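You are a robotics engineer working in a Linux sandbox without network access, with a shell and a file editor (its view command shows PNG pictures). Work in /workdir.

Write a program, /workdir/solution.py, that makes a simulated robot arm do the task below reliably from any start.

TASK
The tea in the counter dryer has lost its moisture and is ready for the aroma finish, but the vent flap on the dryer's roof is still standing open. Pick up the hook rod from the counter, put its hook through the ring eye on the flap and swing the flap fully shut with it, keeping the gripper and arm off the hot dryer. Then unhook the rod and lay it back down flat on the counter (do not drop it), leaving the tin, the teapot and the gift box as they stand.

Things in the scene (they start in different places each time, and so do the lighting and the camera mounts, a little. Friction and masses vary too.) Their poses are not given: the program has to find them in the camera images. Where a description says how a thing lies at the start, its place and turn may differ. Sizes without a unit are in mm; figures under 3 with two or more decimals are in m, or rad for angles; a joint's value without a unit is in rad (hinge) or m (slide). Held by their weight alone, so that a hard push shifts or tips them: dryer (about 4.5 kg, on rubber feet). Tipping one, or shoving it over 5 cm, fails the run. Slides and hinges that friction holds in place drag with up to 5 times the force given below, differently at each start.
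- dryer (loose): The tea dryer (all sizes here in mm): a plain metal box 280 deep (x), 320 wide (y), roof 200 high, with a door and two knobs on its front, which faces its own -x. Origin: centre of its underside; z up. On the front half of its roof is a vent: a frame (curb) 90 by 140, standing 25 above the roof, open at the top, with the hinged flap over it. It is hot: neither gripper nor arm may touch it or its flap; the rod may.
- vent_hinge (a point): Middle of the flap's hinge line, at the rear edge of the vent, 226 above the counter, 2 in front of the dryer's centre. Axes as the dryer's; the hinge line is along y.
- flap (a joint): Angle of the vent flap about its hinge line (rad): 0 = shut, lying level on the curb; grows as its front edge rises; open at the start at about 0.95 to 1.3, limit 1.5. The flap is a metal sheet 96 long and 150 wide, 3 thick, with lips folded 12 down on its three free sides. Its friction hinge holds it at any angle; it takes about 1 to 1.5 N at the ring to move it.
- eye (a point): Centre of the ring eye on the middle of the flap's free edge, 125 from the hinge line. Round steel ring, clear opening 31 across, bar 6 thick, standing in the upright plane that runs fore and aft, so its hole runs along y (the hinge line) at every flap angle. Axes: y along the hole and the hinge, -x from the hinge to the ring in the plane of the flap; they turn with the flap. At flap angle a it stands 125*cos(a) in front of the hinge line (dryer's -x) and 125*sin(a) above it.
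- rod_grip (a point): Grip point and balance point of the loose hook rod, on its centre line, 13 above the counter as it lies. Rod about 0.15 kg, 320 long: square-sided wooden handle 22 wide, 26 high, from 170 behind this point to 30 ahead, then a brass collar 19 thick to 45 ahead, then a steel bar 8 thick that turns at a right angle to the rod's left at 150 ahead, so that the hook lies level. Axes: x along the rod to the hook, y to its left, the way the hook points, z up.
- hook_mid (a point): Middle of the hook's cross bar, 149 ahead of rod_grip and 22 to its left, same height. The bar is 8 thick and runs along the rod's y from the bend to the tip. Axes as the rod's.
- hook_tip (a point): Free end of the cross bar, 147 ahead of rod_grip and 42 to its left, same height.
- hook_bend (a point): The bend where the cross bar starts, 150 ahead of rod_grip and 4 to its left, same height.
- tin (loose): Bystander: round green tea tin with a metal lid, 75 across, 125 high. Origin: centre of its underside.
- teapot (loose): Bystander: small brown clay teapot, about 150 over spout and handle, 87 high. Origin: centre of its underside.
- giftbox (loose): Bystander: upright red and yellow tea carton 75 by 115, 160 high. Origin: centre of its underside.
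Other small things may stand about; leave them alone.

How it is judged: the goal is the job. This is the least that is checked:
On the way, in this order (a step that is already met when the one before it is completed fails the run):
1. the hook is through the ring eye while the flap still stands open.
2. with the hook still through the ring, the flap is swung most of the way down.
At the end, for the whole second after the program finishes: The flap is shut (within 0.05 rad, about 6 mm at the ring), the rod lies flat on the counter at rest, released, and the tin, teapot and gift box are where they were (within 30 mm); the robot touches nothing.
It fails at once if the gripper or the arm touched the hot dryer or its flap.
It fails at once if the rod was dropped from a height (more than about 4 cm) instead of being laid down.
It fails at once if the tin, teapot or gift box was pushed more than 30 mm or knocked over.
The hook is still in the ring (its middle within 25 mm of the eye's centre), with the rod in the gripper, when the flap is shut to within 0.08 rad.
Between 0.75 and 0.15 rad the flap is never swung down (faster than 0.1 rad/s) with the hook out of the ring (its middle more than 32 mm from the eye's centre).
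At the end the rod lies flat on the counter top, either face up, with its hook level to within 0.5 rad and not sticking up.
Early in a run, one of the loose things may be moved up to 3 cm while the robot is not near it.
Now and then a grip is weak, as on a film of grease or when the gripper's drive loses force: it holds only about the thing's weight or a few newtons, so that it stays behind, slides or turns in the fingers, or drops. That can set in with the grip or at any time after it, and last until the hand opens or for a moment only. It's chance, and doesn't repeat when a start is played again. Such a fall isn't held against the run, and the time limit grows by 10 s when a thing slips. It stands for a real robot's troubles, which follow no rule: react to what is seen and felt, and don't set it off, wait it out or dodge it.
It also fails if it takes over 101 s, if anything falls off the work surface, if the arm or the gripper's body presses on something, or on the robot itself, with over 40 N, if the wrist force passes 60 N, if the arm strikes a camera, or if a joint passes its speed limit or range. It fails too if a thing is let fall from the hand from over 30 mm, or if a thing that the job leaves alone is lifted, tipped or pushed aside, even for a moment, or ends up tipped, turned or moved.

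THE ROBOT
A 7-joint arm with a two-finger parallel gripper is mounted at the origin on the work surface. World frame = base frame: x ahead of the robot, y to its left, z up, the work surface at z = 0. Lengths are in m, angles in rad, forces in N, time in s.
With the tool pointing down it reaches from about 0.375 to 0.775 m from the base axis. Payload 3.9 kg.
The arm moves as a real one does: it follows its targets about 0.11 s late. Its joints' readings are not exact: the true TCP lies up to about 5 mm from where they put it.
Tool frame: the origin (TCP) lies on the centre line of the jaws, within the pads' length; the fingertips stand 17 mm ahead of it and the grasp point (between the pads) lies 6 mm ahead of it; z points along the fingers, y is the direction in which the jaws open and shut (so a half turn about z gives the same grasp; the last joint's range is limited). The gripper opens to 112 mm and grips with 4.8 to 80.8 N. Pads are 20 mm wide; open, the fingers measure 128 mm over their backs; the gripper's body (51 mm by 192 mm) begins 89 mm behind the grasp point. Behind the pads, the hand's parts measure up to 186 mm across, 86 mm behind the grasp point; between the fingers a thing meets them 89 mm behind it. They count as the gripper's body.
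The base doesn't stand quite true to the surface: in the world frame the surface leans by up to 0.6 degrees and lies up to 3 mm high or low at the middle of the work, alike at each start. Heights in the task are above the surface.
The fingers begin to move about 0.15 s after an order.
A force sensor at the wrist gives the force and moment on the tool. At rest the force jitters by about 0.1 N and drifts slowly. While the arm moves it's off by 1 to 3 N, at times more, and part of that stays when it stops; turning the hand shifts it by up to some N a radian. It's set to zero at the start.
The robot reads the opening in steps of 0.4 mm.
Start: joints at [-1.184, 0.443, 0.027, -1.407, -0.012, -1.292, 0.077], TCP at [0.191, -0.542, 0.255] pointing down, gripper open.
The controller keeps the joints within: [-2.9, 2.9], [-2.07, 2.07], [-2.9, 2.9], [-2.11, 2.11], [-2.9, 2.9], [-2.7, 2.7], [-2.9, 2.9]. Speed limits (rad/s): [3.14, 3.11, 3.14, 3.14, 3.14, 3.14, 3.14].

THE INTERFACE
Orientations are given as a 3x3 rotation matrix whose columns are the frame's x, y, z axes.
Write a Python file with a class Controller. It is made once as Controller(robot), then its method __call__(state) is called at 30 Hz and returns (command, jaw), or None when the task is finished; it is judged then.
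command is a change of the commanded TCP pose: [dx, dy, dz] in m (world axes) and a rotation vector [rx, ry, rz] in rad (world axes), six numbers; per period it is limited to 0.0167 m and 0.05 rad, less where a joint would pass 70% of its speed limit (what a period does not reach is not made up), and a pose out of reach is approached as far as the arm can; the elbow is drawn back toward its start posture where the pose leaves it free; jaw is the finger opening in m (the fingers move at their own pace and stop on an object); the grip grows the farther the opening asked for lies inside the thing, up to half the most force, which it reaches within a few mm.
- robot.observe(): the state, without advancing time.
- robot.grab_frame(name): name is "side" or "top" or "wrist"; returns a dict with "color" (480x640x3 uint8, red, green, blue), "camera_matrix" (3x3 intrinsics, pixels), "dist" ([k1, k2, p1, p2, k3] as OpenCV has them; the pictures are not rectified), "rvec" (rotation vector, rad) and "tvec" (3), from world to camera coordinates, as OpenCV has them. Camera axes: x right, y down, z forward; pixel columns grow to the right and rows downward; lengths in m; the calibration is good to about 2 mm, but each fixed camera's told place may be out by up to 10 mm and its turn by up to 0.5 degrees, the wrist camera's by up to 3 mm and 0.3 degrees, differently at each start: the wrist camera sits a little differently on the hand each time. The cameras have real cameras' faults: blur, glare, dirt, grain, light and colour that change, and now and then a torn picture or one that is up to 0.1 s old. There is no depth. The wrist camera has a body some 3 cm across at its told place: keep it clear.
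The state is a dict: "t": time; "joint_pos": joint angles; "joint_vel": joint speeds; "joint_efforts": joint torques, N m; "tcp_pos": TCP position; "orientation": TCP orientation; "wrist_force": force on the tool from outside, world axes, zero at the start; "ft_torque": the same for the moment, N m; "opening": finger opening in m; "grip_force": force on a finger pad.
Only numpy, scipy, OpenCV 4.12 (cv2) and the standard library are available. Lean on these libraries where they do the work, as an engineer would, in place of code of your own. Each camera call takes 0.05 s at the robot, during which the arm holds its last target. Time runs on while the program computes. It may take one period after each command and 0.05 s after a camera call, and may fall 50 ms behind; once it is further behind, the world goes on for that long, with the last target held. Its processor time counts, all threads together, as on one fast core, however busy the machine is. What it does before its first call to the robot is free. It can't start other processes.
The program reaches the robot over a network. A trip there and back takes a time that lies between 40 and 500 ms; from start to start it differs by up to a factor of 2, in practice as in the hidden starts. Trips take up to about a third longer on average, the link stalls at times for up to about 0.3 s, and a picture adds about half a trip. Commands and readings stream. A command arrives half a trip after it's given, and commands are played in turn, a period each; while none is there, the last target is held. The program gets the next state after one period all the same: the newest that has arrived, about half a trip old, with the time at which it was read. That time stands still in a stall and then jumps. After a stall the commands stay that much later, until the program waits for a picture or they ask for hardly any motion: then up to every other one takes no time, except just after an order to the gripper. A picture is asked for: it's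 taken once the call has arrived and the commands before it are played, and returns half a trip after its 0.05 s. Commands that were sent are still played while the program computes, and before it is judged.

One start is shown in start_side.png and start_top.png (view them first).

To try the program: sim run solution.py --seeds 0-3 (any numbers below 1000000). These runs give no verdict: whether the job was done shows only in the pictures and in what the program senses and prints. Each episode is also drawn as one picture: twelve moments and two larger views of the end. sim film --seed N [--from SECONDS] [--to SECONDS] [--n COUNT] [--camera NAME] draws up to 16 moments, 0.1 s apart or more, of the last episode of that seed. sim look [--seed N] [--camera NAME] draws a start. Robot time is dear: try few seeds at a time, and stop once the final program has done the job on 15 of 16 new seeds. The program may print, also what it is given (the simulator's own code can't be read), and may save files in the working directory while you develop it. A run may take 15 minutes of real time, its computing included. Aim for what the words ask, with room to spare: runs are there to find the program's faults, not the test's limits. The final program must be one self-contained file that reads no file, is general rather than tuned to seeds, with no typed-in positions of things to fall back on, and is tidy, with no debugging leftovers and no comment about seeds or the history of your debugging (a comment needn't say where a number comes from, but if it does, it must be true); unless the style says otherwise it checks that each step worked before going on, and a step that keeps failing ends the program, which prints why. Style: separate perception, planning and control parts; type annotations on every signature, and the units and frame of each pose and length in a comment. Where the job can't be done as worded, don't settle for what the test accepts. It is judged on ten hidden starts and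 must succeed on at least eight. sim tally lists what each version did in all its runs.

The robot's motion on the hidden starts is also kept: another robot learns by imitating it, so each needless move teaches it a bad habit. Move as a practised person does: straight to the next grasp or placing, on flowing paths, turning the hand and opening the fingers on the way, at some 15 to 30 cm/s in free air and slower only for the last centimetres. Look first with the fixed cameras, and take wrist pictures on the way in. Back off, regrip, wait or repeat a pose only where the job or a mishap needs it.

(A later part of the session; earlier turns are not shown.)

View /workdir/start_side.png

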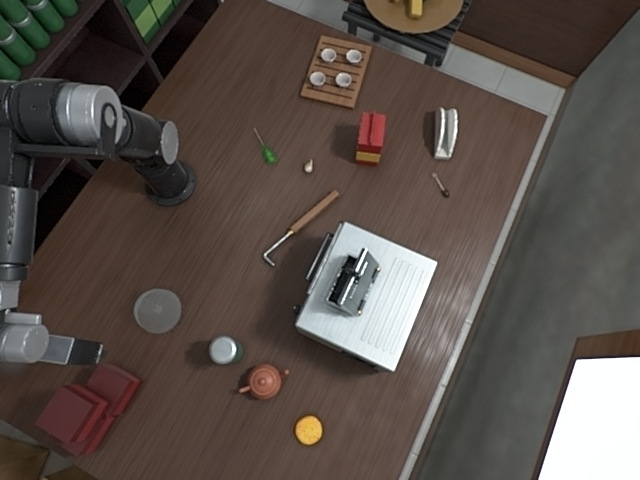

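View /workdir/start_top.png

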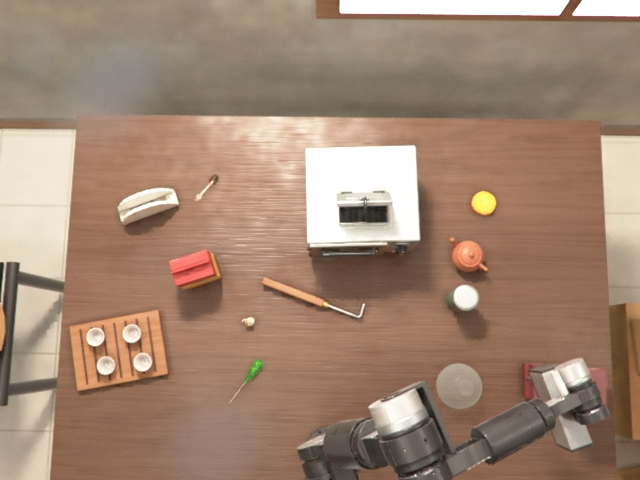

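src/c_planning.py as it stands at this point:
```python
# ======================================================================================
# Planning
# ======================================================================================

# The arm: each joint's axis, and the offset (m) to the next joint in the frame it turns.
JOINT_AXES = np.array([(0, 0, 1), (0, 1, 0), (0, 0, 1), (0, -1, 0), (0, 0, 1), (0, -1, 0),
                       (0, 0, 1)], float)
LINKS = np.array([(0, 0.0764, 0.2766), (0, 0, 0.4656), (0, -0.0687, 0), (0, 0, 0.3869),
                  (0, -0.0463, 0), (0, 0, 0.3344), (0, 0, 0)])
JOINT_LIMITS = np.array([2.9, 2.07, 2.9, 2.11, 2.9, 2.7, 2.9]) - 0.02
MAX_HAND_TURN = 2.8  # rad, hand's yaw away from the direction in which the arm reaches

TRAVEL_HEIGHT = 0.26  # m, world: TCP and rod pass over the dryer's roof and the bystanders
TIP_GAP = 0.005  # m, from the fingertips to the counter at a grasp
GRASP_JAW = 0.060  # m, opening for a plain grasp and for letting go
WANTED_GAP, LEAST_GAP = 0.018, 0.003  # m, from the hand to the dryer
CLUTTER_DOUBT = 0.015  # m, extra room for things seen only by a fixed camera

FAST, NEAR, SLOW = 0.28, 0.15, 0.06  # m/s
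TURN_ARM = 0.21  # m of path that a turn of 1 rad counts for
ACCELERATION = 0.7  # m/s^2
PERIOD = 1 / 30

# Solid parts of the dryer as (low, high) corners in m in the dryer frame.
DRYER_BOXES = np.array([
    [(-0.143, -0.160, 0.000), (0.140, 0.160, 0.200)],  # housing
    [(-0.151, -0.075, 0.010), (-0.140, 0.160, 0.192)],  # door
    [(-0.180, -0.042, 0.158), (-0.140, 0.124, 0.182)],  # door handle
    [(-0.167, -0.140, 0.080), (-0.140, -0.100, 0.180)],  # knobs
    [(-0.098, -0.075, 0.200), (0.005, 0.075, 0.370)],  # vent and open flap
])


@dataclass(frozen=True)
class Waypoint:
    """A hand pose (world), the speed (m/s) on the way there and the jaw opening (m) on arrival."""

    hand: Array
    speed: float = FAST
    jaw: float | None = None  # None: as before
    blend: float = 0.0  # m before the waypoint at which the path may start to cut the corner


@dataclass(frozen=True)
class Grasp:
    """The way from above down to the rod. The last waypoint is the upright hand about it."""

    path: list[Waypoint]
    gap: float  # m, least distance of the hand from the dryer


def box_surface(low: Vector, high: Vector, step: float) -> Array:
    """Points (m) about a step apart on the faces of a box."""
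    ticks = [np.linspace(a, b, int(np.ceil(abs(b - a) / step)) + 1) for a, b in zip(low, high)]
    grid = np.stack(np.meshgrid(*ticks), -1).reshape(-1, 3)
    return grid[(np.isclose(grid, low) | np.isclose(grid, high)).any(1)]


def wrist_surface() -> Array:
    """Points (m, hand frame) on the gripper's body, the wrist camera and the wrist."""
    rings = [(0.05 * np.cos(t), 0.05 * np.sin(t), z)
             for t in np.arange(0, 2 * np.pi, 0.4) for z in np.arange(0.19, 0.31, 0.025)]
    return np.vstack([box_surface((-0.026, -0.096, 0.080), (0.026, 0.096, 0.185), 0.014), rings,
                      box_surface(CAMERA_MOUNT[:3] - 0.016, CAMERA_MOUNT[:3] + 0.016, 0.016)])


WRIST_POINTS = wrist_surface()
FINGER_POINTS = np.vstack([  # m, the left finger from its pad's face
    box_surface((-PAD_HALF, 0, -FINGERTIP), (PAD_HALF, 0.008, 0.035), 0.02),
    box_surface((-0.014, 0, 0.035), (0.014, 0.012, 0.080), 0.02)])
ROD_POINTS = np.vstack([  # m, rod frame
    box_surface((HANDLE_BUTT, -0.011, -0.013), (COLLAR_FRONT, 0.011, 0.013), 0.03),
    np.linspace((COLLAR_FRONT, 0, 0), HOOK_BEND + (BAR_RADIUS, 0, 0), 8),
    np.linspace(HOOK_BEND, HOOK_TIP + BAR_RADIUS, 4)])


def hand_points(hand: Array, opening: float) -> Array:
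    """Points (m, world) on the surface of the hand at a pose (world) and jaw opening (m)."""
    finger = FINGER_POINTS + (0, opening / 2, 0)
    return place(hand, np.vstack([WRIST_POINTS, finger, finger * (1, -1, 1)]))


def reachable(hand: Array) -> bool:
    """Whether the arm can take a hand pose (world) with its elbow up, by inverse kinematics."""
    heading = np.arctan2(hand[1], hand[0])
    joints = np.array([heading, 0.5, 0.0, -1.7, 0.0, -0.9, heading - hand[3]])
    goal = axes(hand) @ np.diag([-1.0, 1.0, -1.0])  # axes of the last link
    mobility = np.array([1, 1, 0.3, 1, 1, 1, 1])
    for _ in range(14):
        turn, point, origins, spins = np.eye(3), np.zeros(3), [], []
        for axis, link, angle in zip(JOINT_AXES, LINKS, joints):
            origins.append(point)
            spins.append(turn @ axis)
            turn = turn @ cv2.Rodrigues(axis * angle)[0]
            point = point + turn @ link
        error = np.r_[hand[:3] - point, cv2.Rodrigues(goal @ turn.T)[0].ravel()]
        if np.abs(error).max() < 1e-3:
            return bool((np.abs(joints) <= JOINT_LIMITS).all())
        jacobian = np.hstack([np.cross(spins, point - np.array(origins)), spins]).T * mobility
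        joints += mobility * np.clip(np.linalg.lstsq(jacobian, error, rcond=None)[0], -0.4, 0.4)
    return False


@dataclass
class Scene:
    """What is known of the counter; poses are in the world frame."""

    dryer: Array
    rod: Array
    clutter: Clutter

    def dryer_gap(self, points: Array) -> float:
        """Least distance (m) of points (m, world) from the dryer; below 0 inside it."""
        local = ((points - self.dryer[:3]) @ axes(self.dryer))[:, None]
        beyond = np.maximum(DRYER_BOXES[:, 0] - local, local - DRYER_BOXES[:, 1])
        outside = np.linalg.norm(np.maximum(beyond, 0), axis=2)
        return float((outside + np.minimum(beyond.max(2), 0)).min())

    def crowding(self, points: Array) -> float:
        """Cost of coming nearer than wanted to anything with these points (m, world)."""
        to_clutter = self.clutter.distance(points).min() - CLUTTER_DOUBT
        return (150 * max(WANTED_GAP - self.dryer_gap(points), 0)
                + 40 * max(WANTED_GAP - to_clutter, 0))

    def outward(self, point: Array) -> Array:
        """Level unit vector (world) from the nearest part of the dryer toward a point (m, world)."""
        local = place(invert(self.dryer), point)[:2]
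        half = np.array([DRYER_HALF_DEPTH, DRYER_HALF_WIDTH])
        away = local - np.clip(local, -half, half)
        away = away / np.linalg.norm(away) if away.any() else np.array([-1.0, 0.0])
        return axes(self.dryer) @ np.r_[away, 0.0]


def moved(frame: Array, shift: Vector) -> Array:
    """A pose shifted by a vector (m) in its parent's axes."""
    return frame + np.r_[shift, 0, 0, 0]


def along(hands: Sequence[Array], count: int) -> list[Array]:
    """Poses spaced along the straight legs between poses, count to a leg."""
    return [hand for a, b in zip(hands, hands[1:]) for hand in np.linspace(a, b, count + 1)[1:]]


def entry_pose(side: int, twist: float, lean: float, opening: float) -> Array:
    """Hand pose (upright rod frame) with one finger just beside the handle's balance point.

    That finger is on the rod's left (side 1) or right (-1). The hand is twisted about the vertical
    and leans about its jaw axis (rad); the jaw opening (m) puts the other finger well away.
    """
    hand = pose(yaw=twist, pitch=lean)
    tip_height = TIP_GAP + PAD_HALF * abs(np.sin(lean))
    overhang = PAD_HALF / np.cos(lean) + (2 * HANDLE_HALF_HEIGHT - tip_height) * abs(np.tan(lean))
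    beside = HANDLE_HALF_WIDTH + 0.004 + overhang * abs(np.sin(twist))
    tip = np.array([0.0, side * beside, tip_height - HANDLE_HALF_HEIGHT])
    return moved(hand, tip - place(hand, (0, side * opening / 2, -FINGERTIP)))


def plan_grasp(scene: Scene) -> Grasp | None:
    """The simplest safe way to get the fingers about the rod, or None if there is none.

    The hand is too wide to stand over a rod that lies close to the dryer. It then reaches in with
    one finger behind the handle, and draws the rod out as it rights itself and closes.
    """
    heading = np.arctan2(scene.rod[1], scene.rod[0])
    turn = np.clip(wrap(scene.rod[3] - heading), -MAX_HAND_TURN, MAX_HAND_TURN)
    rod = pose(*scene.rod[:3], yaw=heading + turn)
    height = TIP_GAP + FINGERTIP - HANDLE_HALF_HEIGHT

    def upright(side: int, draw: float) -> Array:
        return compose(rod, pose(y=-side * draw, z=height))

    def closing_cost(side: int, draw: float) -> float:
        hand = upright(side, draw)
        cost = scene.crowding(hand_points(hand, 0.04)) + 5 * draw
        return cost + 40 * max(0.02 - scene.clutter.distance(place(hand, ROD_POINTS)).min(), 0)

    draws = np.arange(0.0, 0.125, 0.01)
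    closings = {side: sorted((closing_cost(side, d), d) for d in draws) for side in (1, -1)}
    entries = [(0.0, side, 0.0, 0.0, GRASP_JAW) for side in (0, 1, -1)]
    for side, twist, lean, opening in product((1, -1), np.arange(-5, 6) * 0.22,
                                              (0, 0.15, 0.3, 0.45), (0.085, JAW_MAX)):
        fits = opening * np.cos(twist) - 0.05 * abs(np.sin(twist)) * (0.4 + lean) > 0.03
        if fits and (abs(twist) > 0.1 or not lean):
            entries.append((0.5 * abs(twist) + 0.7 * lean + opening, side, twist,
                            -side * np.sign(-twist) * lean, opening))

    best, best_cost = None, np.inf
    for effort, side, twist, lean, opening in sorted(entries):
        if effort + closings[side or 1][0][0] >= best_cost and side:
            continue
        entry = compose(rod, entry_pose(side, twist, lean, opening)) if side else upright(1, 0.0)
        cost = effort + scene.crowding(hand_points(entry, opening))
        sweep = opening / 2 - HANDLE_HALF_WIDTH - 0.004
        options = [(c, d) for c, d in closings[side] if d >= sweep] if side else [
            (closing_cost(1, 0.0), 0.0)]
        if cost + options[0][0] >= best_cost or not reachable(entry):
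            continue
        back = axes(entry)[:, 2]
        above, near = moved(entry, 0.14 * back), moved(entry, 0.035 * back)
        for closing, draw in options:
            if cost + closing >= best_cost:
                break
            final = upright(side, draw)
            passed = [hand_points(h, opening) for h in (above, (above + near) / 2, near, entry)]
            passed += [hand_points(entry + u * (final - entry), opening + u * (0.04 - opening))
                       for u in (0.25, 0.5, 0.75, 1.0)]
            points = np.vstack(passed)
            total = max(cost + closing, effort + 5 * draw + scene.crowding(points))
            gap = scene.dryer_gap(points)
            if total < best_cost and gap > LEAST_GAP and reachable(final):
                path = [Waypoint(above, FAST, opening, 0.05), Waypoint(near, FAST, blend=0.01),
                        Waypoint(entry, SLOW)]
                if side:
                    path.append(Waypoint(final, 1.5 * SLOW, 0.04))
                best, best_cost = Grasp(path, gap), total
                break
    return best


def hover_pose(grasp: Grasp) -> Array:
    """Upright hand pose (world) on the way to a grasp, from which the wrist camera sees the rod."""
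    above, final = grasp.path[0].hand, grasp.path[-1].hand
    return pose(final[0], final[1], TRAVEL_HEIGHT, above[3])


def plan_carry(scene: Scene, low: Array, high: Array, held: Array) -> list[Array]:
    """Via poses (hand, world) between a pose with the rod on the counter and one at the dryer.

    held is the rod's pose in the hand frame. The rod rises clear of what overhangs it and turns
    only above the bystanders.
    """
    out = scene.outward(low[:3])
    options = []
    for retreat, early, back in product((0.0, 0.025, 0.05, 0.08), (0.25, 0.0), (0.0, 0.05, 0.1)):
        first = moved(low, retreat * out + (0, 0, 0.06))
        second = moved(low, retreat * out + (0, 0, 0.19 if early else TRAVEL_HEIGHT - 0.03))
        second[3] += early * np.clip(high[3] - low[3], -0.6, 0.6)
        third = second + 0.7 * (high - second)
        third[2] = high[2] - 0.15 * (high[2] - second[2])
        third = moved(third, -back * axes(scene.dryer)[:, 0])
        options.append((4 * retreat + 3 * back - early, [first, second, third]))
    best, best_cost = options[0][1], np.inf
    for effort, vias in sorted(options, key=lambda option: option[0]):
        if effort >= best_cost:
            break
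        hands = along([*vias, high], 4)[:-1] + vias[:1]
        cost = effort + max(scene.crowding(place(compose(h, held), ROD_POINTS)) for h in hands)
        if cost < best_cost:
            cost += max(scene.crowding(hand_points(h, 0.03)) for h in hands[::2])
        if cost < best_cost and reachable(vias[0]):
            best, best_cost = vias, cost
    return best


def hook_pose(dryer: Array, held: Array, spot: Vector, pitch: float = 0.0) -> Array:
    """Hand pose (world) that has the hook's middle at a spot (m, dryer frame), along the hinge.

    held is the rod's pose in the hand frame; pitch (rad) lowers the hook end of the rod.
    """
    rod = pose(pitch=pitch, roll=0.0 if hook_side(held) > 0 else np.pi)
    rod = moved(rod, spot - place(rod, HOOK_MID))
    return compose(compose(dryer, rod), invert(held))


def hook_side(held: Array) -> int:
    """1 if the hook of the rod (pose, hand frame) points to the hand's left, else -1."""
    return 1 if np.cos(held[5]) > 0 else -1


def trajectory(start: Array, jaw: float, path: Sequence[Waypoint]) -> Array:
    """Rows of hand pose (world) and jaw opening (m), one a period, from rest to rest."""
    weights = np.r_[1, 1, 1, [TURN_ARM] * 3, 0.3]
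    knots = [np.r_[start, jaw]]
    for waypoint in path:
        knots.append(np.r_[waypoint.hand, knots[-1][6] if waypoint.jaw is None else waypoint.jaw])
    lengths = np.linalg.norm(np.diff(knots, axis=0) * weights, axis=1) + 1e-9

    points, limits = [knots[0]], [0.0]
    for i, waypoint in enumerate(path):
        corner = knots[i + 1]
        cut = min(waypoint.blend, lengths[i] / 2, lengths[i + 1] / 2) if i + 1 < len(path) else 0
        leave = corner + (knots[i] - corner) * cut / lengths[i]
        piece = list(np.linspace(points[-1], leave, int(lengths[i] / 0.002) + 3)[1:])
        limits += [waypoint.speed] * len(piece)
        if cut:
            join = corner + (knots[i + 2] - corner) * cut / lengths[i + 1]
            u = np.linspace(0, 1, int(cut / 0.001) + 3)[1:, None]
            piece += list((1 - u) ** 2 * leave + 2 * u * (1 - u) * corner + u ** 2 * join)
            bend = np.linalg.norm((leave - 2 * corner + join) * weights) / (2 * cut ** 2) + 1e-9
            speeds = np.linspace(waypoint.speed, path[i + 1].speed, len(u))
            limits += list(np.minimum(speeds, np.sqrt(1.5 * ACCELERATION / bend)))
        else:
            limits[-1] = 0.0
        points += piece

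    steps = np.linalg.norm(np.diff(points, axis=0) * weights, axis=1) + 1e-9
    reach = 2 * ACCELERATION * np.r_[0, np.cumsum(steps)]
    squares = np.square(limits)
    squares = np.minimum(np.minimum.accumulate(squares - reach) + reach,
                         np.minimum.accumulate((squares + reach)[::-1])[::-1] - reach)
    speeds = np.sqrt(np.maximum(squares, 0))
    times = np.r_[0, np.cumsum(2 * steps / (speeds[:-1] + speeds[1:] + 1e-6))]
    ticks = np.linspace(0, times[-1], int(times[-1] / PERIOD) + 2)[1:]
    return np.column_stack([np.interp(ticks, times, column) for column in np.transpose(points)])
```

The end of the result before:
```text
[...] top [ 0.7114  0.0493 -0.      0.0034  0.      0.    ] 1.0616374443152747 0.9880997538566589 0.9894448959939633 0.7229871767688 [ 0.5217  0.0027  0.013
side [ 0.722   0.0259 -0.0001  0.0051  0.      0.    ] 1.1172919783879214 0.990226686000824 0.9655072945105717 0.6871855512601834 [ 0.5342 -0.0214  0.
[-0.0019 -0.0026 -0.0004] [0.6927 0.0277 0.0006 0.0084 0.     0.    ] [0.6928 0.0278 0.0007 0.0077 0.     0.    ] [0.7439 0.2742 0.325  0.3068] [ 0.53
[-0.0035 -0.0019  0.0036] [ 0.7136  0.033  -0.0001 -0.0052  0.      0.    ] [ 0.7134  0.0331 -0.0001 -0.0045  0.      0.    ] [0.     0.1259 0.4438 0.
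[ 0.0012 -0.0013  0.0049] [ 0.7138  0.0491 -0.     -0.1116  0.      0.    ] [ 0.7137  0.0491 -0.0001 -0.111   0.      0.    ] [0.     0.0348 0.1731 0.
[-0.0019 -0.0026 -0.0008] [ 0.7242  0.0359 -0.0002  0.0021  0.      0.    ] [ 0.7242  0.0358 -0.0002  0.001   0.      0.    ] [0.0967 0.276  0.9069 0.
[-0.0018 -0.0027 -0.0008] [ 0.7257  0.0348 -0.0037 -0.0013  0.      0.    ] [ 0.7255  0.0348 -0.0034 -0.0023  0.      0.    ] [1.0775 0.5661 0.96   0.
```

```bash
cd /workdir; cat > ed.py <<'E'
def sub(f,a,b):
    s=open(f).read();assert s.count(a)==1,(s.count(a),a);open(f,'w').write(s.replace(a,b))
A,B,C,D=['src/a_geometry.py','src/b_perception.py','src/c_planning.py','src/d_control.py']
E
python3 -c "
from ed import *
sub(C,'-side * np.sign(-twist) * lean','-side * np.sign(twist) * lean')"
python3 t2.py | awk '/NONE/ || /gap 0.00[0-9] cl/ || /ln -?0.[1-9]/' | cut -c1-3,25-
cat > src/d_control.py <<'E'
# ======================================================================================
# Control
# ======================================================================================


class Arm:
    """Turns waypoints into the robot's commands and keeps track of what it was last told."""

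    def __init__(self, robot: Any) -> None:
        self.robot = robot
        self.state: dict[str, Any] = robot.observe()
        self.target = self.measured(np.arctan2(*self.state["tcp_pos"][1::-1]))  # hand pose, world
        self.jaw = float(self.state["opening"])  # m
        self.camera_shift: Array | None = None  # m, hand frame: the wrist camera's mounting error

    def measured(self, near_yaw: float) -> Array:
        """The hand's pose (world) by the latest readings."""
        return pose_from(self.state["tcp_pos"], self.state["orientation"] @ TURN_OVER, near_yaw)

    def step(self, hand: Array) -> Command:
        """The command that takes the target to a hand pose (world) in one period."""
        turn = Rotation.from_matrix(axes(hand) @ axes(self.target).T).as_rotvec()
        command = np.r_[hand[:3] - self.target[:3], turn]
        self.target = hand.copy()
        return command, self.jaw

    def follow(self, path: Sequence[Waypoint], halt: Callable[[], bool] = bool) -> Steps:
        """Run through waypoints. Returns False if halt() stopped it on the way."""
        for row in trajectory(self.target, self.jaw, path):
            if halt():
                return False
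            self.jaw = float(row[6])
            yield self.step(row[:6])
        return True

    def wait(self, seconds: float, until: Callable[[], bool] = bool) -> Steps:
        """Hold still for a time (s) or until a condition holds. Returns whether it did."""
        for _ in range(round(seconds / PERIOD)):
            if until():
                return True
            yield self.step(self.target)
        return until()

    def wrist_view(self) -> tuple[View, Array]:
        """A wrist picture with the gripper masked out, and the hand's pose (world) in it."""
        view = View(self.robot.grab_frame("wrist"))
        self.state = self.robot.observe()
        hand = hand_of(view, self.target[3])
        if self.camera_shift is None:
            self.camera_shift = camera_error(view, hand, self.state["opening"])
        view.centre = view.centre + axes(hand) @ self.camera_shift
        hide_hand(view, hand, self.state["opening"])
        return view, hand


E
cat > exp2_tail.py <<'E'
import pickle
np.set_printoptions(precision=3,suppress=True,linewidth=200)
class Controller:
    def __init__(s,robot):
        s.arm=Arm(robot);s.g=s.run();s.log=[];s.tag=''
    def __call__(s,st):
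        s.arm.state=st;s.log.append((s.tag,dict(st),s.arm.target.copy(),s.arm.jaw));o=next(s.g,None)
        if o is None: pickle.dump((s.log,s.pics),open('data/exp2.pk','wb'))
        return o
    def run(s):
        a=s.arm;s.pics=[];v=View(a.robot.grab_frame('top'))
        D,_=find_dryer(v);D,_=fit(v,DRYER_EDGES.placed,D,(.01,.01,0,.05,0,0),(3,2));R,_=find_rod(v);R,_=fit_lying_rod(v,R,(3,2),0)
        sc=Scene(D,R,find_clutter(v,D,R));g=plan_grasp(sc)
        yield from a.follow([Waypoint(hover_pose(g),jaw=.06)]);yield from a.wait(.2)
        v,h=a.wrist_view();s.pics.append((v.image,));R,q=find_rod(v,R);R,q2=fit_lying_rod(v,R,(7,4,2.5),.004);print(R,q,q2,a.camera_shift);sc.rod=R;g=plan_grasp(sc)
        s.tag='desc';yield from a.follow(g.path);low=a.target.copy();a.jaw=0.;s.tag='close';yield from a.wait(1.2)
        s.tag='lift';p=moved(low,(0,0,.03));p[4]=.3;yield from a.follow([Waypoint(moved(low,(0,0,.055))),Waypoint(moved(p,(0,0,.02)))]);yield from a.wait(.3)
        s.tag='press';yield from a.follow([Waypoint(moved(p,(0,0,-.012)),.015)]);yield from a.wait(.5)
        s.tag='back';yield from a.follow([Waypoint(moved(p,(0,0,.0)),.05),Waypoint(moved(low,(0,0,.03))),Waypoint(moved(low,(0,0,.003)),.05)]);a.jaw=.06;s.tag='open';yield from a.wait(.8)
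        s.tag='reach';u=low[:3]*(1,1,0);u/=np.linalg.norm(u);p=moved(low,(0,0,.045));yield from a.follow([Waypoint(p)]);p=p.copy();p[:2]=u[:2]*.35;yield from a.follow([Waypoint(p,.05)]);yield from a.wait(.6)
E
cat src/[abcd]*.py exp2_tail.py > exp2.py; sim run exp2.py --seeds 20; python3 -c "
import pickle,numpy as np
np.set_printoptions(precision=3,suppress=True,linewidth=200)
log,_=pickle.load(open('data/exp2.pk','rb'))
for i,(tag,s,t,j) in enumerate(log):
  if tag and i%(3 if tag in('close','press','open') else 7)==0:
    R=s['orientation'];print(tag,'%.2f'%s['t'],'r %.3f/%.3f z %.4f/%.4f'%(np.hypot(*s['tcp_pos'][:2]),np.hypot(*t[:2]),s['tcp_pos'][2],t[2]),'o %.4f g %.1f'%(s['opening'],s['grip_force']),s['wrist_force'].round(1),R.T@s['ft_torque'],s['joint_pos'].round(2) if tag=='reach' else '', R[2,2].round(4))
"
```

```text
0 [r=0.54 rel=[-0.235  0.098 -1.867  0.   ] t=2.80  gap 0.010 cl 0.017 tw 0.88 ln -0.45 w 0.112 draw -0.080 | rodgap 0.008 ret 0.000 0.08
1 [r=0.49 rel=[-0.249  0.017  1.588  0.   ] t=0.45  gap 0.021 cl 0.111 tw -0.44 ln -0.45 w 0.112 draw 0.060 | rodgap 0.014 ret 0.000 0.01
4 [r=0.45 rel=[-0.229 -0.18   1.54   0.   ] t=0.82  gap 0.004 cl 0.175 tw -0.00 ln 0.00 w 0.060 draw 0.020 | rodgap 0.041 ret 0.000 0.16
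5 [r=0.56 rel=[-0.25   0.071  1.581  0.   ] t=0.39  gap 0.018 cl 0.045 tw -0.22 ln -0.45 w 0.112 draw 0.050 | rodgap 0.012 ret 0.000 0.01
6 [r=0.60 rel=[-0.161  0.208 -2.211  0.   ] t=1.30  gap 0.019 cl 0.062 tw 0.22 ln -0.30 w 0.112 draw -0.080 | rodgap 0.019 ret 0.000 0.02
9 [r=0.56 rel=[-0.223  0.143  1.091  0.   ] t=3.19  gap 0.012 cl 0.045 tw -0.22 ln -0.45 w 0.112 draw 0.070 | rodgap 0.009 ret 0.000 0.09
12  r=0.53 rel=[-0.146 -0.222  0.104  0.   ] t=0.69  gap 0.022 cl 0.097 tw 0.44 ln -0.30 w 0.112 draw -0.080 | rodgap 0.034 ret 0.000 0.01
14  r=0.61 rel=[-0.203  0.013  1.425  0.   ] t=9.01  gap 0.005 cl 0.072 tw -0.88 ln -0.45 w 0.112 draw 0.120 | rodgap 0.014 ret 0.000 0.01
21  r=0.59 rel=[-0.215  0.059 -1.694  0.   ] t=6.77  gap 0.004 cl 0.012 tw 0.88 ln -0.45 w 0.112 draw -0.120 | rodgap 0.021 ret 0.050 0.08
24  r=0.54 rel=[-0.188 -0.049 -1.616  0.   ] t=8.67  NONE
30  r=0.60 rel=[-0.14   0.314  2.761  0.   ] t=0.08  gap 0.021 cl 0.032 tw -0.22 ln -0.15 w 0.112 draw 0.060 | rodgap 0.006 ret 0.050 0.03
32  r=0.55 rel=[-0.228  0.034  0.986  0.   ] t=1.66  gap 0.018 cl 0.096 tw -0.22 ln -0.30 w 0.112 draw 0.080 | rodgap 0.036 ret 0.000 0.02
35  r=0.48 rel=[-0.233  0.133 -1.682  0.   ] t=7.49  NONE
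39  r=0.54 rel=[-0.203  0.014 -1.606  0.   ] t=8.91  NONE
41  r=0.61 rel=[-0.198 -0.177  2.259  0.   ] t=4.36  gap 0.014 cl 0.127 tw -0.88 ln -0.45 w 0.112 draw 0.090 | rodgap 0.021 ret 0.000 0.01
43  r=0.44 rel=[-0.254  0.045 -1.827  0.   ] t=5.34  NONE
45  r=0.54 rel=[-0.235 -0.025  1.277  0.   ] t=1.18  gap 0.020 cl 0.045 tw -0.22 ln -0.45 w 0.112 draw 0.070 | rodgap 0.010 ret 0.000 0.01
49  r=0.53 rel=[-0.227 -0.149 -0.659  0.   ] t=0.46  gap 0.021 cl 0.113 tw 0.22 ln -0.15 w 0.112 draw -0.070 | rodgap 0.032 ret 0.000 0.01
51  r=0.49 rel=[-0.206 -0.1   -1.075  0.   ] t=5.33  gap 0.004 cl 0.076 tw 0.66 ln -0.15 w 0.112 draw -0.070 | rodgap 0.042 ret 0.000 0.04
52  r=0.53 rel=[-0.249  0.042 -1.165  0.   ] t=0.45  gap 0.018 cl 0.051 tw 0.22 ln -0.15 w 0.112 draw -0.060 | rodgap 0.024 ret 0.000 0.02
54  r=0.58 rel=[-0.194  0.017  1.331  0.   ] t=8.97  NONE
55  r=0.57 rel=[-0.21  -0.103 -0.732  0.   ] t=0.50  gap 0.018 cl 0.161 tw 0.44 ln -0.30 w 0.112 draw -0.090 | rodgap 0.025 ret 0.000 0.01
56  r=0.55 rel=[-0.178  0.189  0.276  0.   ] t=1.77  gap 0.013 cl 0.062 tw -0.44 ln -0.30 w 0.112 draw 0.090 | rodgap 0.005 ret 0.000 0.01
59  r=0.52 rel=[-0.224 -0.127  1.8    0.   ] t=3.30  gap 0.013 cl 0.028 tw 0.22 ln 0.45 w 0.112 draw 0.070 | rodgap 0.014 ret 0.000 0.01
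seed 20: stopped at 5.36 s: the force at the wrist passed 60 N (5.36 s, 0.43 s of it while the program computed)
  peaks (forces smoothed over 0.04 s; joint_speed as a share of its limit): {'wrist_N': 67.66, 'joint_speed': 0.26}
  printed:
    [ 0.424 -0.085  0.013 -1.484  0.     0.   ] 0.9958069324493408 0.9638897716518412 [ 0.    -0.    -0.002]
seed 20 drawn, picture: /workdir/pics/film_5_20.png
1 run
Traceback (most recent call last):
  File "<string>", line 4, in <module>
    log,_=pickle.load(open('data/exp2.pk','rb'))
                      ~~~~^^^^^^^^^^^^^^^^^^^^^
FileNotFoundError: [Errno 2] No such file or directory: 'data/exp2.pk'
```

```bash
cd /workdir; sim film --seed 20 --from 4.2 --to 5.4 --n 8 --camera wrist
```

View /workdir/pics/film_5_20.png

```text
picture: /workdir/pics/part_2_20.png
```

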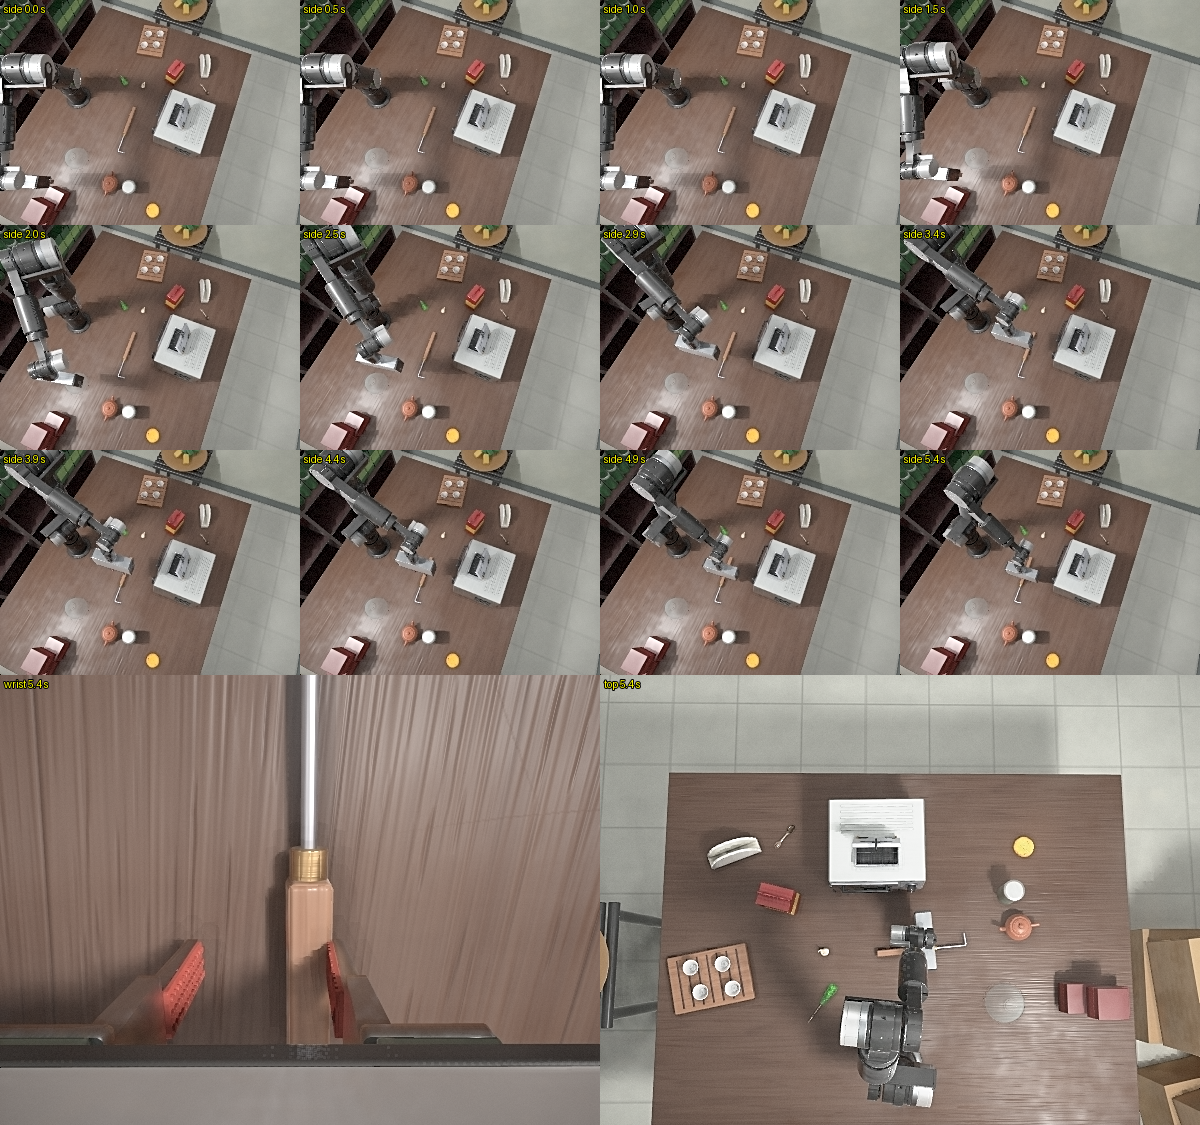

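```bash
cd /workdir; python3 - <<'E'
from ed import *
f='exp2_tail.py'
sub(f,"s.log=[];s.tag=''","s.f=open('data/exp2.pk','wb',0);s.tag=''")
sub(f,"s.log.append((s.tag,dict(st),s.arm.target.copy(),s.arm.jaw))","pickle.dump((s.tag,dict(st),s.arm.target.copy(),s.arm.jaw),s.f)")
sub(f,"        if o is None: pickle.dump((s.log,s.pics),open('data/exp2.pk','wb'))\n","")
sub(f,"        s.tag='desc';yield from a.follow(g.path);","""        print(h-a.target);yield from a.wait(.5);v,h=a.wrist_view();print(fit_lying_rod(v,R,(7,4,2.5),.004),h-a.target);s.tag='desc'
        yield from a.follow(g.path[:2]);yield from a.wait(.2);v,h=a.wrist_view();print(fit_lying_rod(v,R,(16,7,4,2.5),.004),h-a.target,camera_error(v,h,a.state['opening']))
        yield from a.follow(g.path[2:]);""")
E
cat src/[abcd]*.py exp2_tail.py > exp2.py; sim run exp2.py --seeds 48; cat > show2.py <<'E'
import pickle,numpy as np
np.set_printoptions(precision=3,suppress=True,linewidth=200)
f=open('data/exp2.pk','rb');log=[]
try:
  while 1: log.append(pickle.load(f))
except EOFError: pass
for i,(tag,s,t,j) in enumerate(log):
  if tag and i%(3 if tag in('close','press','open','desc') else 7)==0:
    R=s['orientation'];print(tag,'%.2f'%s['t'],'r %.3f/%.3f z %.4f/%.4f'%(np.hypot(*s['tcp_pos'][:2]),np.hypot(*t[:2]),s['tcp_pos'][2],t[2]),'o %.4f g %.1f'%(s['opening'],s['grip_force']),s['wrist_force'].round(1),R.T@s['ft_torque'],s['joint_pos'].round(2) if tag=='reach' else '', R[2,2].round(4))
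E
python3 show2.py
```

```text
seed 48: ran (23.36 s, 0.53 s of it while the program computed)
  peaks (forces smoothed over 0.04 s; joint_speed as a share of its limit): {'wrist_N': 3.12, 'joint_speed': 0.33}
  printed:
    [0.449 0.242 0.01  2.172 0.    0.   ] 0.9940089583396912 0.9595285062237379 [-0.002 -0.002 -0.   ]
    [ 0.    -0.     0.001  0.002  0.001 -0.002]
    (array([0.449, 0.242, 0.01 , 2.171, 0.   , 0.   ]), 0.9600307687021314) [ 0.    -0.     0.001 -0.    -0.001 -0.   ]
    (array([0.449, 0.242, 0.012, 2.17 , 0.   , 0.   ]), 0.8955172488047102) [ 0.001 -0.001  0.001  0.002  0.001  0.   ] [0. 0. 0.]
seed 48 drawn, picture: /workdir/pics/film_6_48.png
1 run
desc 7.06 r 0.496/0.496 z 0.2606/0.2594 o 0.0601 g 0.0 [-2.7  1.   0. ] [-0.033 -0.052  0.027]  -1.0
desc 7.12 r 0.496/0.497 z 0.2606/0.2542 o 0.0601 g 0.0 [-2.7  1.  -0. ] [-0.036 -0.046  0.027]  -1.0
desc 7.20 r 0.496/0.498 z 0.2606/0.2421 o 0.0601 g 0.0 [-2.7  1.1  0.1] [-0.034 -0.039  0.027]  -1.0
desc 7.34 r 0.496/0.501 z 0.2606/0.2236 o 0.0601 g 0.0 [-2.5  0.8  0.5] [-0.026 -0.051  0.03 ]  -1.0
desc 7.45 r 0.495/0.505 z 0.2586/0.1986 o 0.0601 g 0.0 [-2.2  0.6  0.4] [ 0.07  -0.042  0.031]  -1.0
desc 7.55 r 0.499/0.508 z 0.2509/0.1715 o 0.0601 g 0.0 [-2.2  0.4  1. ] [-0.056 -0.065  0.027]  -1.0
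desc 7.66 r 0.501/0.509 z 0.2343/0.1443 o 0.0601 g 0.0 [-2.   0.2 -0.5] [ 0.024 -0.061  0.027]  -1.0
desc 7.74 r 0.503/0.510 z 0.2183/0.1170 o 0.0601 g 0.0 [-2.7  0.6  0.5] [-0.025 -0.034  0.017]  -1.0
desc 7.82 r 0.506/0.510 z 0.1997/0.0916 o 0.0601 g 0.0 [-2.3  1.8  1.5] [-0.03  -0.045  0.033]  -1.0
desc 7.89 r 0.508/0.510 z 0.1793/0.0727 o 0.0601 g 0.0 [-1.1 -0.   1.2] [-0.039 -0.039  0.031]  -1.0
desc 8.04 r 0.511/0.510 z 0.1380/0.0604 o 0.0601 g 0.0 [-2.5  2.   0.9] [-0.043 -0.034  0.026]  -1.0
desc 8.12 r 0.511/0.510 z 0.1176/0.0551 o 0.0601 g 0.0 [-3.   0.8  0.8] [-0.042 -0.047  0.033]  -1.0
desc 8.20 r 0.511/0.510 z 0.0963/0.0545 o 0.0601 g 0.0 [-2.2  0.7 -2.8] [-0.033 -0.047  0.033]  -1.0
desc 8.31 r 0.511/0.510 z 0.0747/0.0545 o 0.0601 g 0.0 [-2.4 -0.3 -1. ] [-0.035 -0.043  0.029]  -1.0
desc 8.78 r 0.510/0.510 z 0.0554/0.0528 o 0.0601 g 0.0 [-2.2  0.8  0. ] [-0.025 -0.032  0.029]  -1.0
desc 8.94 r 0.510/0.510 z 0.0553/0.0475 o 0.0601 g 0.0 [-2.7  1.  -0.3] [-0.034 -0.043  0.025]  -1.0
desc 9.07 r 0.510/0.510 z 0.0553/0.0418 o 0.0601 g 0.0 [-2.6  1.   0.1] [-0.032 -0.044  0.025]  -1.0
desc 9.15 r 0.510/0.510 z 0.0547/0.0360 o 0.0601 g 0.0 [-2.6  1.   0.1] [-0.034 -0.032  0.03 ]  -1.0
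desc 9.28 r 0.510/0.510 z 0.0502/0.0303 o 0.0601 g 0.0 [-2.4  1.6 -0.9] [-0.028 -0.05   0.02 ]  -1.0
desc 9.38 r 0.511/0.510 z 0.0462/0.0245 o 0.0601 g 0.0 [-2.7  0.1 -0. ] [-0.017 -0.05   0.02 ]  -1.0
desc 9.46 r 0.511/0.510 z 0.0436/0.0203 o 0.0601 g 0.0 [-3.3  1.3 -0.4] [-0.038 -0.045  0.035]  -1.0
close 9.57 r 0.512/0.510 z 0.0374/0.0195 o 0.0601 g 0.0 [-3.2  1.5  0.6] [-0.033 -0.051  0.027]  -1.0
close 9.68 r 0.511/0.510 z 0.0312/0.0195 o 0.0601 g 0.0 [-3.   1.3  0.2] [-0.025 -0.043  0.023]  -1.0
close 9.78 r 0.511/0.510 z 0.0252/0.0195 o 0.0601 g 0.0 [-2.7  1.4  0.1] [-0.034 -0.055  0.032]  -1.0
close 9.88 r 0.510/0.510 z 0.0206/0.0195 o 0.0601 g 0.0 [-3.1  1.   0.3] [-0.022 -0.042  0.021]  -1.0
close 9.98 r 0.510/0.510 z 0.0195/0.0195 o 0.0590 g 0.0 [-2.8  1.   0.4] [-0.027 -0.044  0.029]  -1.0
close 10.07 r 0.509/0.510 z 0.0196/0.0195 o 0.0513 g 0.0 [-2.4  1.   0.3] [-0.02  -0.04   0.027]  -1.0
close 10.18 r 0.508/0.510 z 0.0197/0.0195 o 0.0383 g 0.0 [-2.3  1.3  0.2] [-0.022 -0.038  0.031]  -1.0
close 10.28 r 0.508/0.510 z 0.0194/0.0195 o 0.0257 g 0.0 [-2.8  0.9  0.1] [ 0.014 -0.039  0.028]  -1.0
close 10.38 r 0.509/0.510 z 0.0194/0.0195 o 0.0218 g 40.4 [-2.4  1.4 -1.3] [-0.051 -0.046  0.034]  -1.0
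close 10.47 r 0.509/0.510 z 0.0196/0.0195 o 0.0218 g 40.4 [-2.7  1.  -1.9] [-0.037 -0.041  0.029]  -1.0
close 10.55 r 0.510/0.510 z 0.0197/0.0195 o 0.0218 g 40.4 [-2.6  0.8 -1.9] [-0.029 -0.029  0.026]  -1.0
close 10.68 r 0.510/0.510 z 0.0199/0.0195 o 0.0218 g 40.4 [-2.3  0.9 -1.8] [-0.029 -0.044  0.028]  -1.0
lift 10.87 r 0.511/0.510 z 0.0200/0.0291 o 0.0218 g 40.4 [-2.5  0.9 -1.8] [-0.037 -0.034  0.029]  -1.0
lift 11.12 r 0.511/0.510 z 0.0203/0.0652 o 0.0218 g 40.4 [-2.   1.1 -2. ] [-0.092 -0.047  0.021]  -1.0
lift 11.36 r 0.508/0.510 z 0.0373/0.0743 o 0.0218 g 40.4 [-2.9  2.2 -2.8] [-0.029 -0.035  0.029]  -1.0
lift 11.58 r 0.510/0.510 z 0.0700/0.0719 o 0.0218 g 40.4 [-2.6  0.8 -0.4] [-0.047 -0.03   0.023]  -1.0
lift 11.78 r 0.510/0.510 z 0.0753/0.0696 o 0.0218 g 40.4 [-3.5 -0.1 -3.1] [ 0.015 -0.036  0.03 ]  -0.9998
lift 12.00 r 0.513/0.510 z 0.0780/0.0695 o 0.0218 g 40.4 [-3.2  0.1 -2.5] [-0.023  0.176  0.038]  -0.9863
press 12.27 r 0.513/0.510 z 0.0741/0.0687 o 0.0218 g 40.4 [-2.5  1.7 -2.1] [-0.087  0.421  0.024]  -0.9583
press 12.36 r 0.512/0.510 z 0.0731/0.0680 o 0.0218 g 40.4 [-3.   0.5 -2.1] [-0.012  0.351  0.033]  -0.9567
press 12.47 r 0.511/0.510 z 0.0720/0.0668 o 0.0218 g 40.4 [-2.4  0.7 -2.1] [-0.026  0.393  0.024]  -0.9563
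press 12.51 r 0.511/0.510 z 0.0717/0.0653 o 0.0218 g 40.4 [-2.5  0.5 -1.9] [-0.015  0.389  0.027]  -0.9562
press 12.68 r 0.511/0.510 z 0.0700/0.0638 o 0.0218 g 40.4 [-2.5  1.1 -2.3] [-0.024  0.388  0.023]  -0.9559
press 12.78 r 0.510/0.510 z 0.0690/0.0624 o 0.0218 g 40.4 [-2.1  0.8 -1.9] [-0.021  0.4    0.018]  -0.9558
press 12.88 r 0.510/0.510 z 0.0675/0.0609 o 0.0218 g 40.4 [-2.2  0.6 -2.2] [-0.028  0.352  0.03 ]  -0.9557
press 12.97 r 0.510/0.510 z 0.0661/0.0594 o 0.0218 g 40.4 [-2.8  1.3 -2. ] [-0.031  0.389  0.026]  -0.9556
press 13.07 r 0.510/0.510 z 0.0646/0.0579 o 0.0218 g 40.4 [-2.4  1.2 -1.8] [-0.022  0.387  0.03 ]  -0.9556
press 13.18 r 0.510/0.510 z 0.0630/0.0564 o 0.0218 g 40.4 [-3.   1.  -1.8] [-0.013  0.393  0.025]  -0.9555
press 13.28 r 0.510/0.510 z 0.0615/0.0550 o 0.0218 g 40.4 [-2.3  1.3 -1.8] [-0.021  0.393  0.025]  -0.9554
press 13.38 r 0.510/0.510 z 0.0601/0.0535 o 0.0218 g 40.4 [-2.4  0.8 -1.4] [-0.026  0.397  0.028]  -0.9554
press 13.48 r 0.511/0.510 z 0.0586/0.0520 o 0.0218 g 40.4 [-3.1  0.6 -1.8] [-0.028  0.389  0.022]  -0.9553
press 13.57 r 0.511/0.510 z 0.0574/0.0505 o 0.0218 g 40.4 [-3.   0.8 -2. ] [-0.028  0.39   0.022]  -0.9553
press 13.68 r 0.510/0.510 z 0.0556/0.0490 o 0.0218 g 40.4 [-2.7  0.7 -1.9] [-0.03   0.391  0.011]  -0.9555
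press 13.78 r 0.510/0.510 z 0.0542/0.0475 o 0.0218 g 40.4 [-2.2  0.5 -1.6] [-0.029  0.395  0.023]  -0.9556
press 13.89 r 0.510/0.510 z 0.0526/0.0461 o 0.0218 g 40.4 [-2.2  0.3  1.2] [ 0.045  0.475 -0.009]  -0.9556
press 13.97 r 0.511/0.510 z 0.0517/0.0446 o 0.0218 g 40.4 [-2.1  0.3  2.9] [ 0.041  0.501 -0.016]  -0.9556
press 14.08 r 0.511/0.510 z 0.0500/0.0431 o 0.0218 g 40.4 [-1.8  0.4  2.2] [0.016 0.493 0.014]  -0.9556
press 14.18 r 0.511/0.510 z 0.0483/0.0416 o 0.0218 g 40.4 [-2.   0.5  2.2] [-0.011  0.511  0.014]  -0.9557
press 14.28 r 0.510/0.510 z 0.0467/0.0401 o 0.0218 g 40.4 [-2.   0.2  2.4] [-0.012  0.506  0.021]  -0.9557
press 14.38 r 0.510/0.510 z 0.0452/0.0390 o 0.0218 g 40.4 [-1.9  0.8  2.2] [-0.009  0.511  0.023]  -0.9557
press 14.46 r 0.510/0.510 z 0.0440/0.0382 o 0.0218 g 40.4 [-2.4  0.   2.5] [-0.011  0.515  0.016]  -0.9557
press 14.57 r 0.510/0.510 z 0.0423/0.0375 o 0.0218 g 40.4 [-2.4  0.2  2.8] [-0.007  0.526  0.013]  -0.9557
press 14.66 r 0.510/0.510 z 0.0410/0.0375 o 0.0218 g 40.4 [-2.  -0.2  2.6] [-0.01   0.521  0.011]  -0.9557
press 14.73 r 0.510/0.510 z 0.0400/0.0375 o 0.0218 g 40.4 [-2.2  0.4  2. ] [-0.011  0.536  0.019]  -0.9557
press 14.88 r 0.510/0.510 z 0.0387/0.0375 o 0.0218 g 40.4 [-2.3  0.4  2.4] [0.01  0.532 0.01 ]  -0.9557
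press 14.97 r 0.510/0.510 z 0.0383/0.0375 o 0.0218 g 40.4 [-2.2 -0.   3.2] [0.002 0.534 0.016]  -0.9557
press 15.07 r 0.510/0.510 z 0.0381/0.0375 o 0.0218 g 40.4 [-2.2  0.   2.8] [ 0.017  0.549 -0.002]  -0.9557
back 15.29 r 0.510/0.510 z 0.0380/0.0472 o 0.0218 g 40.4 [-2.  -0.1  2.9] [ 0.013  0.559 -0.003]  -0.9557
back 15.52 r 0.510/0.510 z 0.0380/0.0495 o 0.0218 g 40.4 [-1.5  1.4  2.8] [-0.225  0.665  0.13 ]  -0.9559
back 15.74 r 0.507/0.510 z 0.0459/0.0495 o 0.0218 g 40.4 [-2.5  0.8 -1.9] [-0.052  0.355  0.029]  -0.9556
back 15.99 r 0.508/0.510 z 0.0489/0.0491 o 0.0218 g 40.4 [-2.8  1.4 -2.8] [-0.053  0.307  0.016]  -0.978
back 16.24 r 0.509/0.510 z 0.0497/0.0389 o 0.0218 g 40.4 [-3.2  0.8 -1.9] [-0.046 -0.048  0.028]  -0.9995
back 16.47 r 0.509/0.510 z 0.0491/0.0273 o 0.0218 g 40.4 [-3.7 -0.1 -0.4] [ 0.05  -0.036  0.03 ]  -1.0
open 16.68 r 0.513/0.510 z 0.0397/0.0225 o 0.0218 g 40.4 [-2.2  0.7 -2. ] [-0.073 -0.043  0.028]  -1.0
open 16.78 r 0.513/0.510 z 0.0328/0.0225 o 0.0218 g 40.4 [-3.6  1.6  0.7] [-0.076 -0.454 -0.011]  -1.0
open 16.84 r 0.512/0.510 z 0.0293/0.0225 o 0.0218 g 40.4 [-2.8  0.5  2.1] [-0.097 -0.442 -0.03 ]  -1.0
open 16.98 r 0.511/0.510 z 0.0238/0.0225 o 0.0218 g 40.4 [-2.7  1.8  1.1] [-0.132 -0.472 -0.06 ]  -1.0
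open 17.08 r 0.510/0.510 z 0.0230/0.0225 o 0.0253 g 0.0 [-2.2  1.1  0.2] [-0.022 -0.036  0.029]  -1.0
open 17.14 r 0.510/0.510 z 0.0230/0.0225 o 0.0314 g 0.0 [-2.2  1.   0.1] [-0.029 -0.044  0.024]  -1.0
open 17.23 r 0.510/0.510 z 0.0231/0.0225 o 0.0425 g 0.0 [-2.5  1.1  0.2] [-0.022 -0.051  0.035]  -1.0
open 17.31 r 0.510/0.510 z 0.0232/0.0225 o 0.0517 g 0.0 [-2.5  1.4  0. ] [-0.027 -0.044  0.03 ]  -1.0
reach 17.62 r 0.509/0.510 z 0.0225/0.0408 o 0.0601 g 0.0 [-2.5  0.8 -0.2] [-0.041 -0.04   0.025] [ 0.57  0.61 -0.01 -1.85  0.01 -0.68 -1.61] -1.0
reach 17.88 r 0.508/0.510 z 0.0232/0.0636 o 0.0601 g 0.0 [-2.8  1.3 -1.2] [-0.048 -0.06   0.038] [ 0.58  0.61 -0.01 -1.85  0.01 -0.68 -1.61] -1.0
reach 18.07 r 0.509/0.502 z 0.0435/0.0645 o 0.0601 g 0.0 [-3.5  0.2 -1.2] [-0.018 -0.039  0.026] [ 0.58  0.58 -0.01 -1.84  0.01 -0.73 -1.61] -1.0
reach 18.32 r 0.511/0.491 z 0.0655/0.0645 o 0.0601 g 0.0 [-2.8  0.7 -0.6] [-0.015 -0.055  0.033] [ 0.58  0.54 -0.02 -1.83  0.02 -0.77 -1.62] -1.0
reach 18.54 r 0.501/0.479 z 0.0656/0.0645 o 0.0601 g 0.0 [-2.8  0.7 -1.2] [-0.019 -0.038  0.023] [ 0.59  0.53 -0.02 -1.85  0.02 -0.77 -1.62] -1.0
reach 18.82 r 0.487/0.468 z 0.0653/0.0645 o 0.0601 g 0.0 [-2.1  0.3  0.4] [-0.037 -0.048  0.031] [ 0.6   0.51 -0.03 -1.89  0.03 -0.74 -1.62] -1.0
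reach 19.04 r 0.476/0.456 z 0.0652/0.0645 o 0.0601 g 0.0 [-2.6  0.6 -0.3] [-0.038 -0.046  0.023] [ 0.61  0.49 -0.04 -1.92  0.03 -0.73 -1.63] -1.0
reach 19.23 r 0.467/0.444 z 0.0652/0.0645 o 0.0601 g 0.0 [-2.6  1.2  0.3] [-0.035 -0.044  0.025] [ 0.61  0.48 -0.05 -1.94  0.03 -0.72 -1.63] -1.0
reach 19.50 r 0.453/0.433 z 0.0651/0.0645 o 0.0601 g 0.0 [-1.5  0.8 -0.8] [-0.033 -0.032  0.02 ] [ 0.62  0.46 -0.06 -1.98  0.04 -0.7  -1.63] -1.0
reach 19.71 r 0.443/0.421 z 0.0651/0.0645 o 0.0601 g 0.0 [-2.2  1.4 -0.5] [-0.023 -0.055  0.035] [ 0.63  0.45 -0.06 -2.01  0.05 -0.69 -1.63] -1.0
reach 19.98 r 0.429/0.409 z 0.0651/0.0645 o 0.0601 g 0.0 [-2.7  0.9  0. ] [-0.03  -0.048  0.031] [ 0.65  0.43 -0.08 -2.04  0.05 -0.67 -1.64] -1.0
reach 20.22 r 0.417/0.398 z 0.0651/0.0645 o 0.0601 g 0.0 [-2.8  1.2  0.2] [-0.035 -0.044  0.03 ] [ 0.67  0.42 -0.1  -2.07  0.07 -0.66 -1.65] -1.0
reach 20.45 r 0.406/0.386 z 0.0652/0.0645 o 0.0601 g 0.0 [-2.3  1.5  0.1] [-0.036 -0.043  0.03 ] [ 0.7   0.41 -0.14 -2.09  0.09 -0.65 -1.67] -1.0
reach 20.68 r 0.395/0.375 z 0.0665/0.0645 o 0.0601 g 0.0 [-3.5 -0.2 -0.2] [-0.028 -0.04   0.026] [ 0.77  0.41 -0.22 -2.1   0.15 -0.64 -1.72] -1.0
reach 20.91 r 0.385/0.363 z 0.0686/0.0645 o 0.0601 g 0.0 [-2.2  1.  -1.2] [-0.02  -0.036  0.018] [ 0.85  0.42 -0.32 -2.1   0.22 -0.64 -1.79] -0.9999
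reach 21.14 r 0.375/0.352 z 0.0684/0.0645 o 0.0601 g 0.0 [-2.8  1.1 -0.2] [-0.02  -0.051  0.023] [ 0.95  0.44 -0.44 -2.11  0.32 -0.64 -1.88] -0.9999
reach 21.38 r 0.364/0.350 z 0.0684/0.0645 o 0.0601 g 0.0 [-2.9  1.6 -0.7] [-0.015 -0.059  0.029] [ 1.06  0.48 -0.58 -2.11  0.43 -0.65 -1.98] -0.9999
reach 21.62 r 0.354/0.350 z 0.0681/0.0645 o 0.0601 g 0.0 [-2.1  0.5 -0.2] [-0.001 -0.077  0.03 ] [ 1.14  0.52 -0.68 -2.11  0.53 -0.67 -2.07] -0.9999
```

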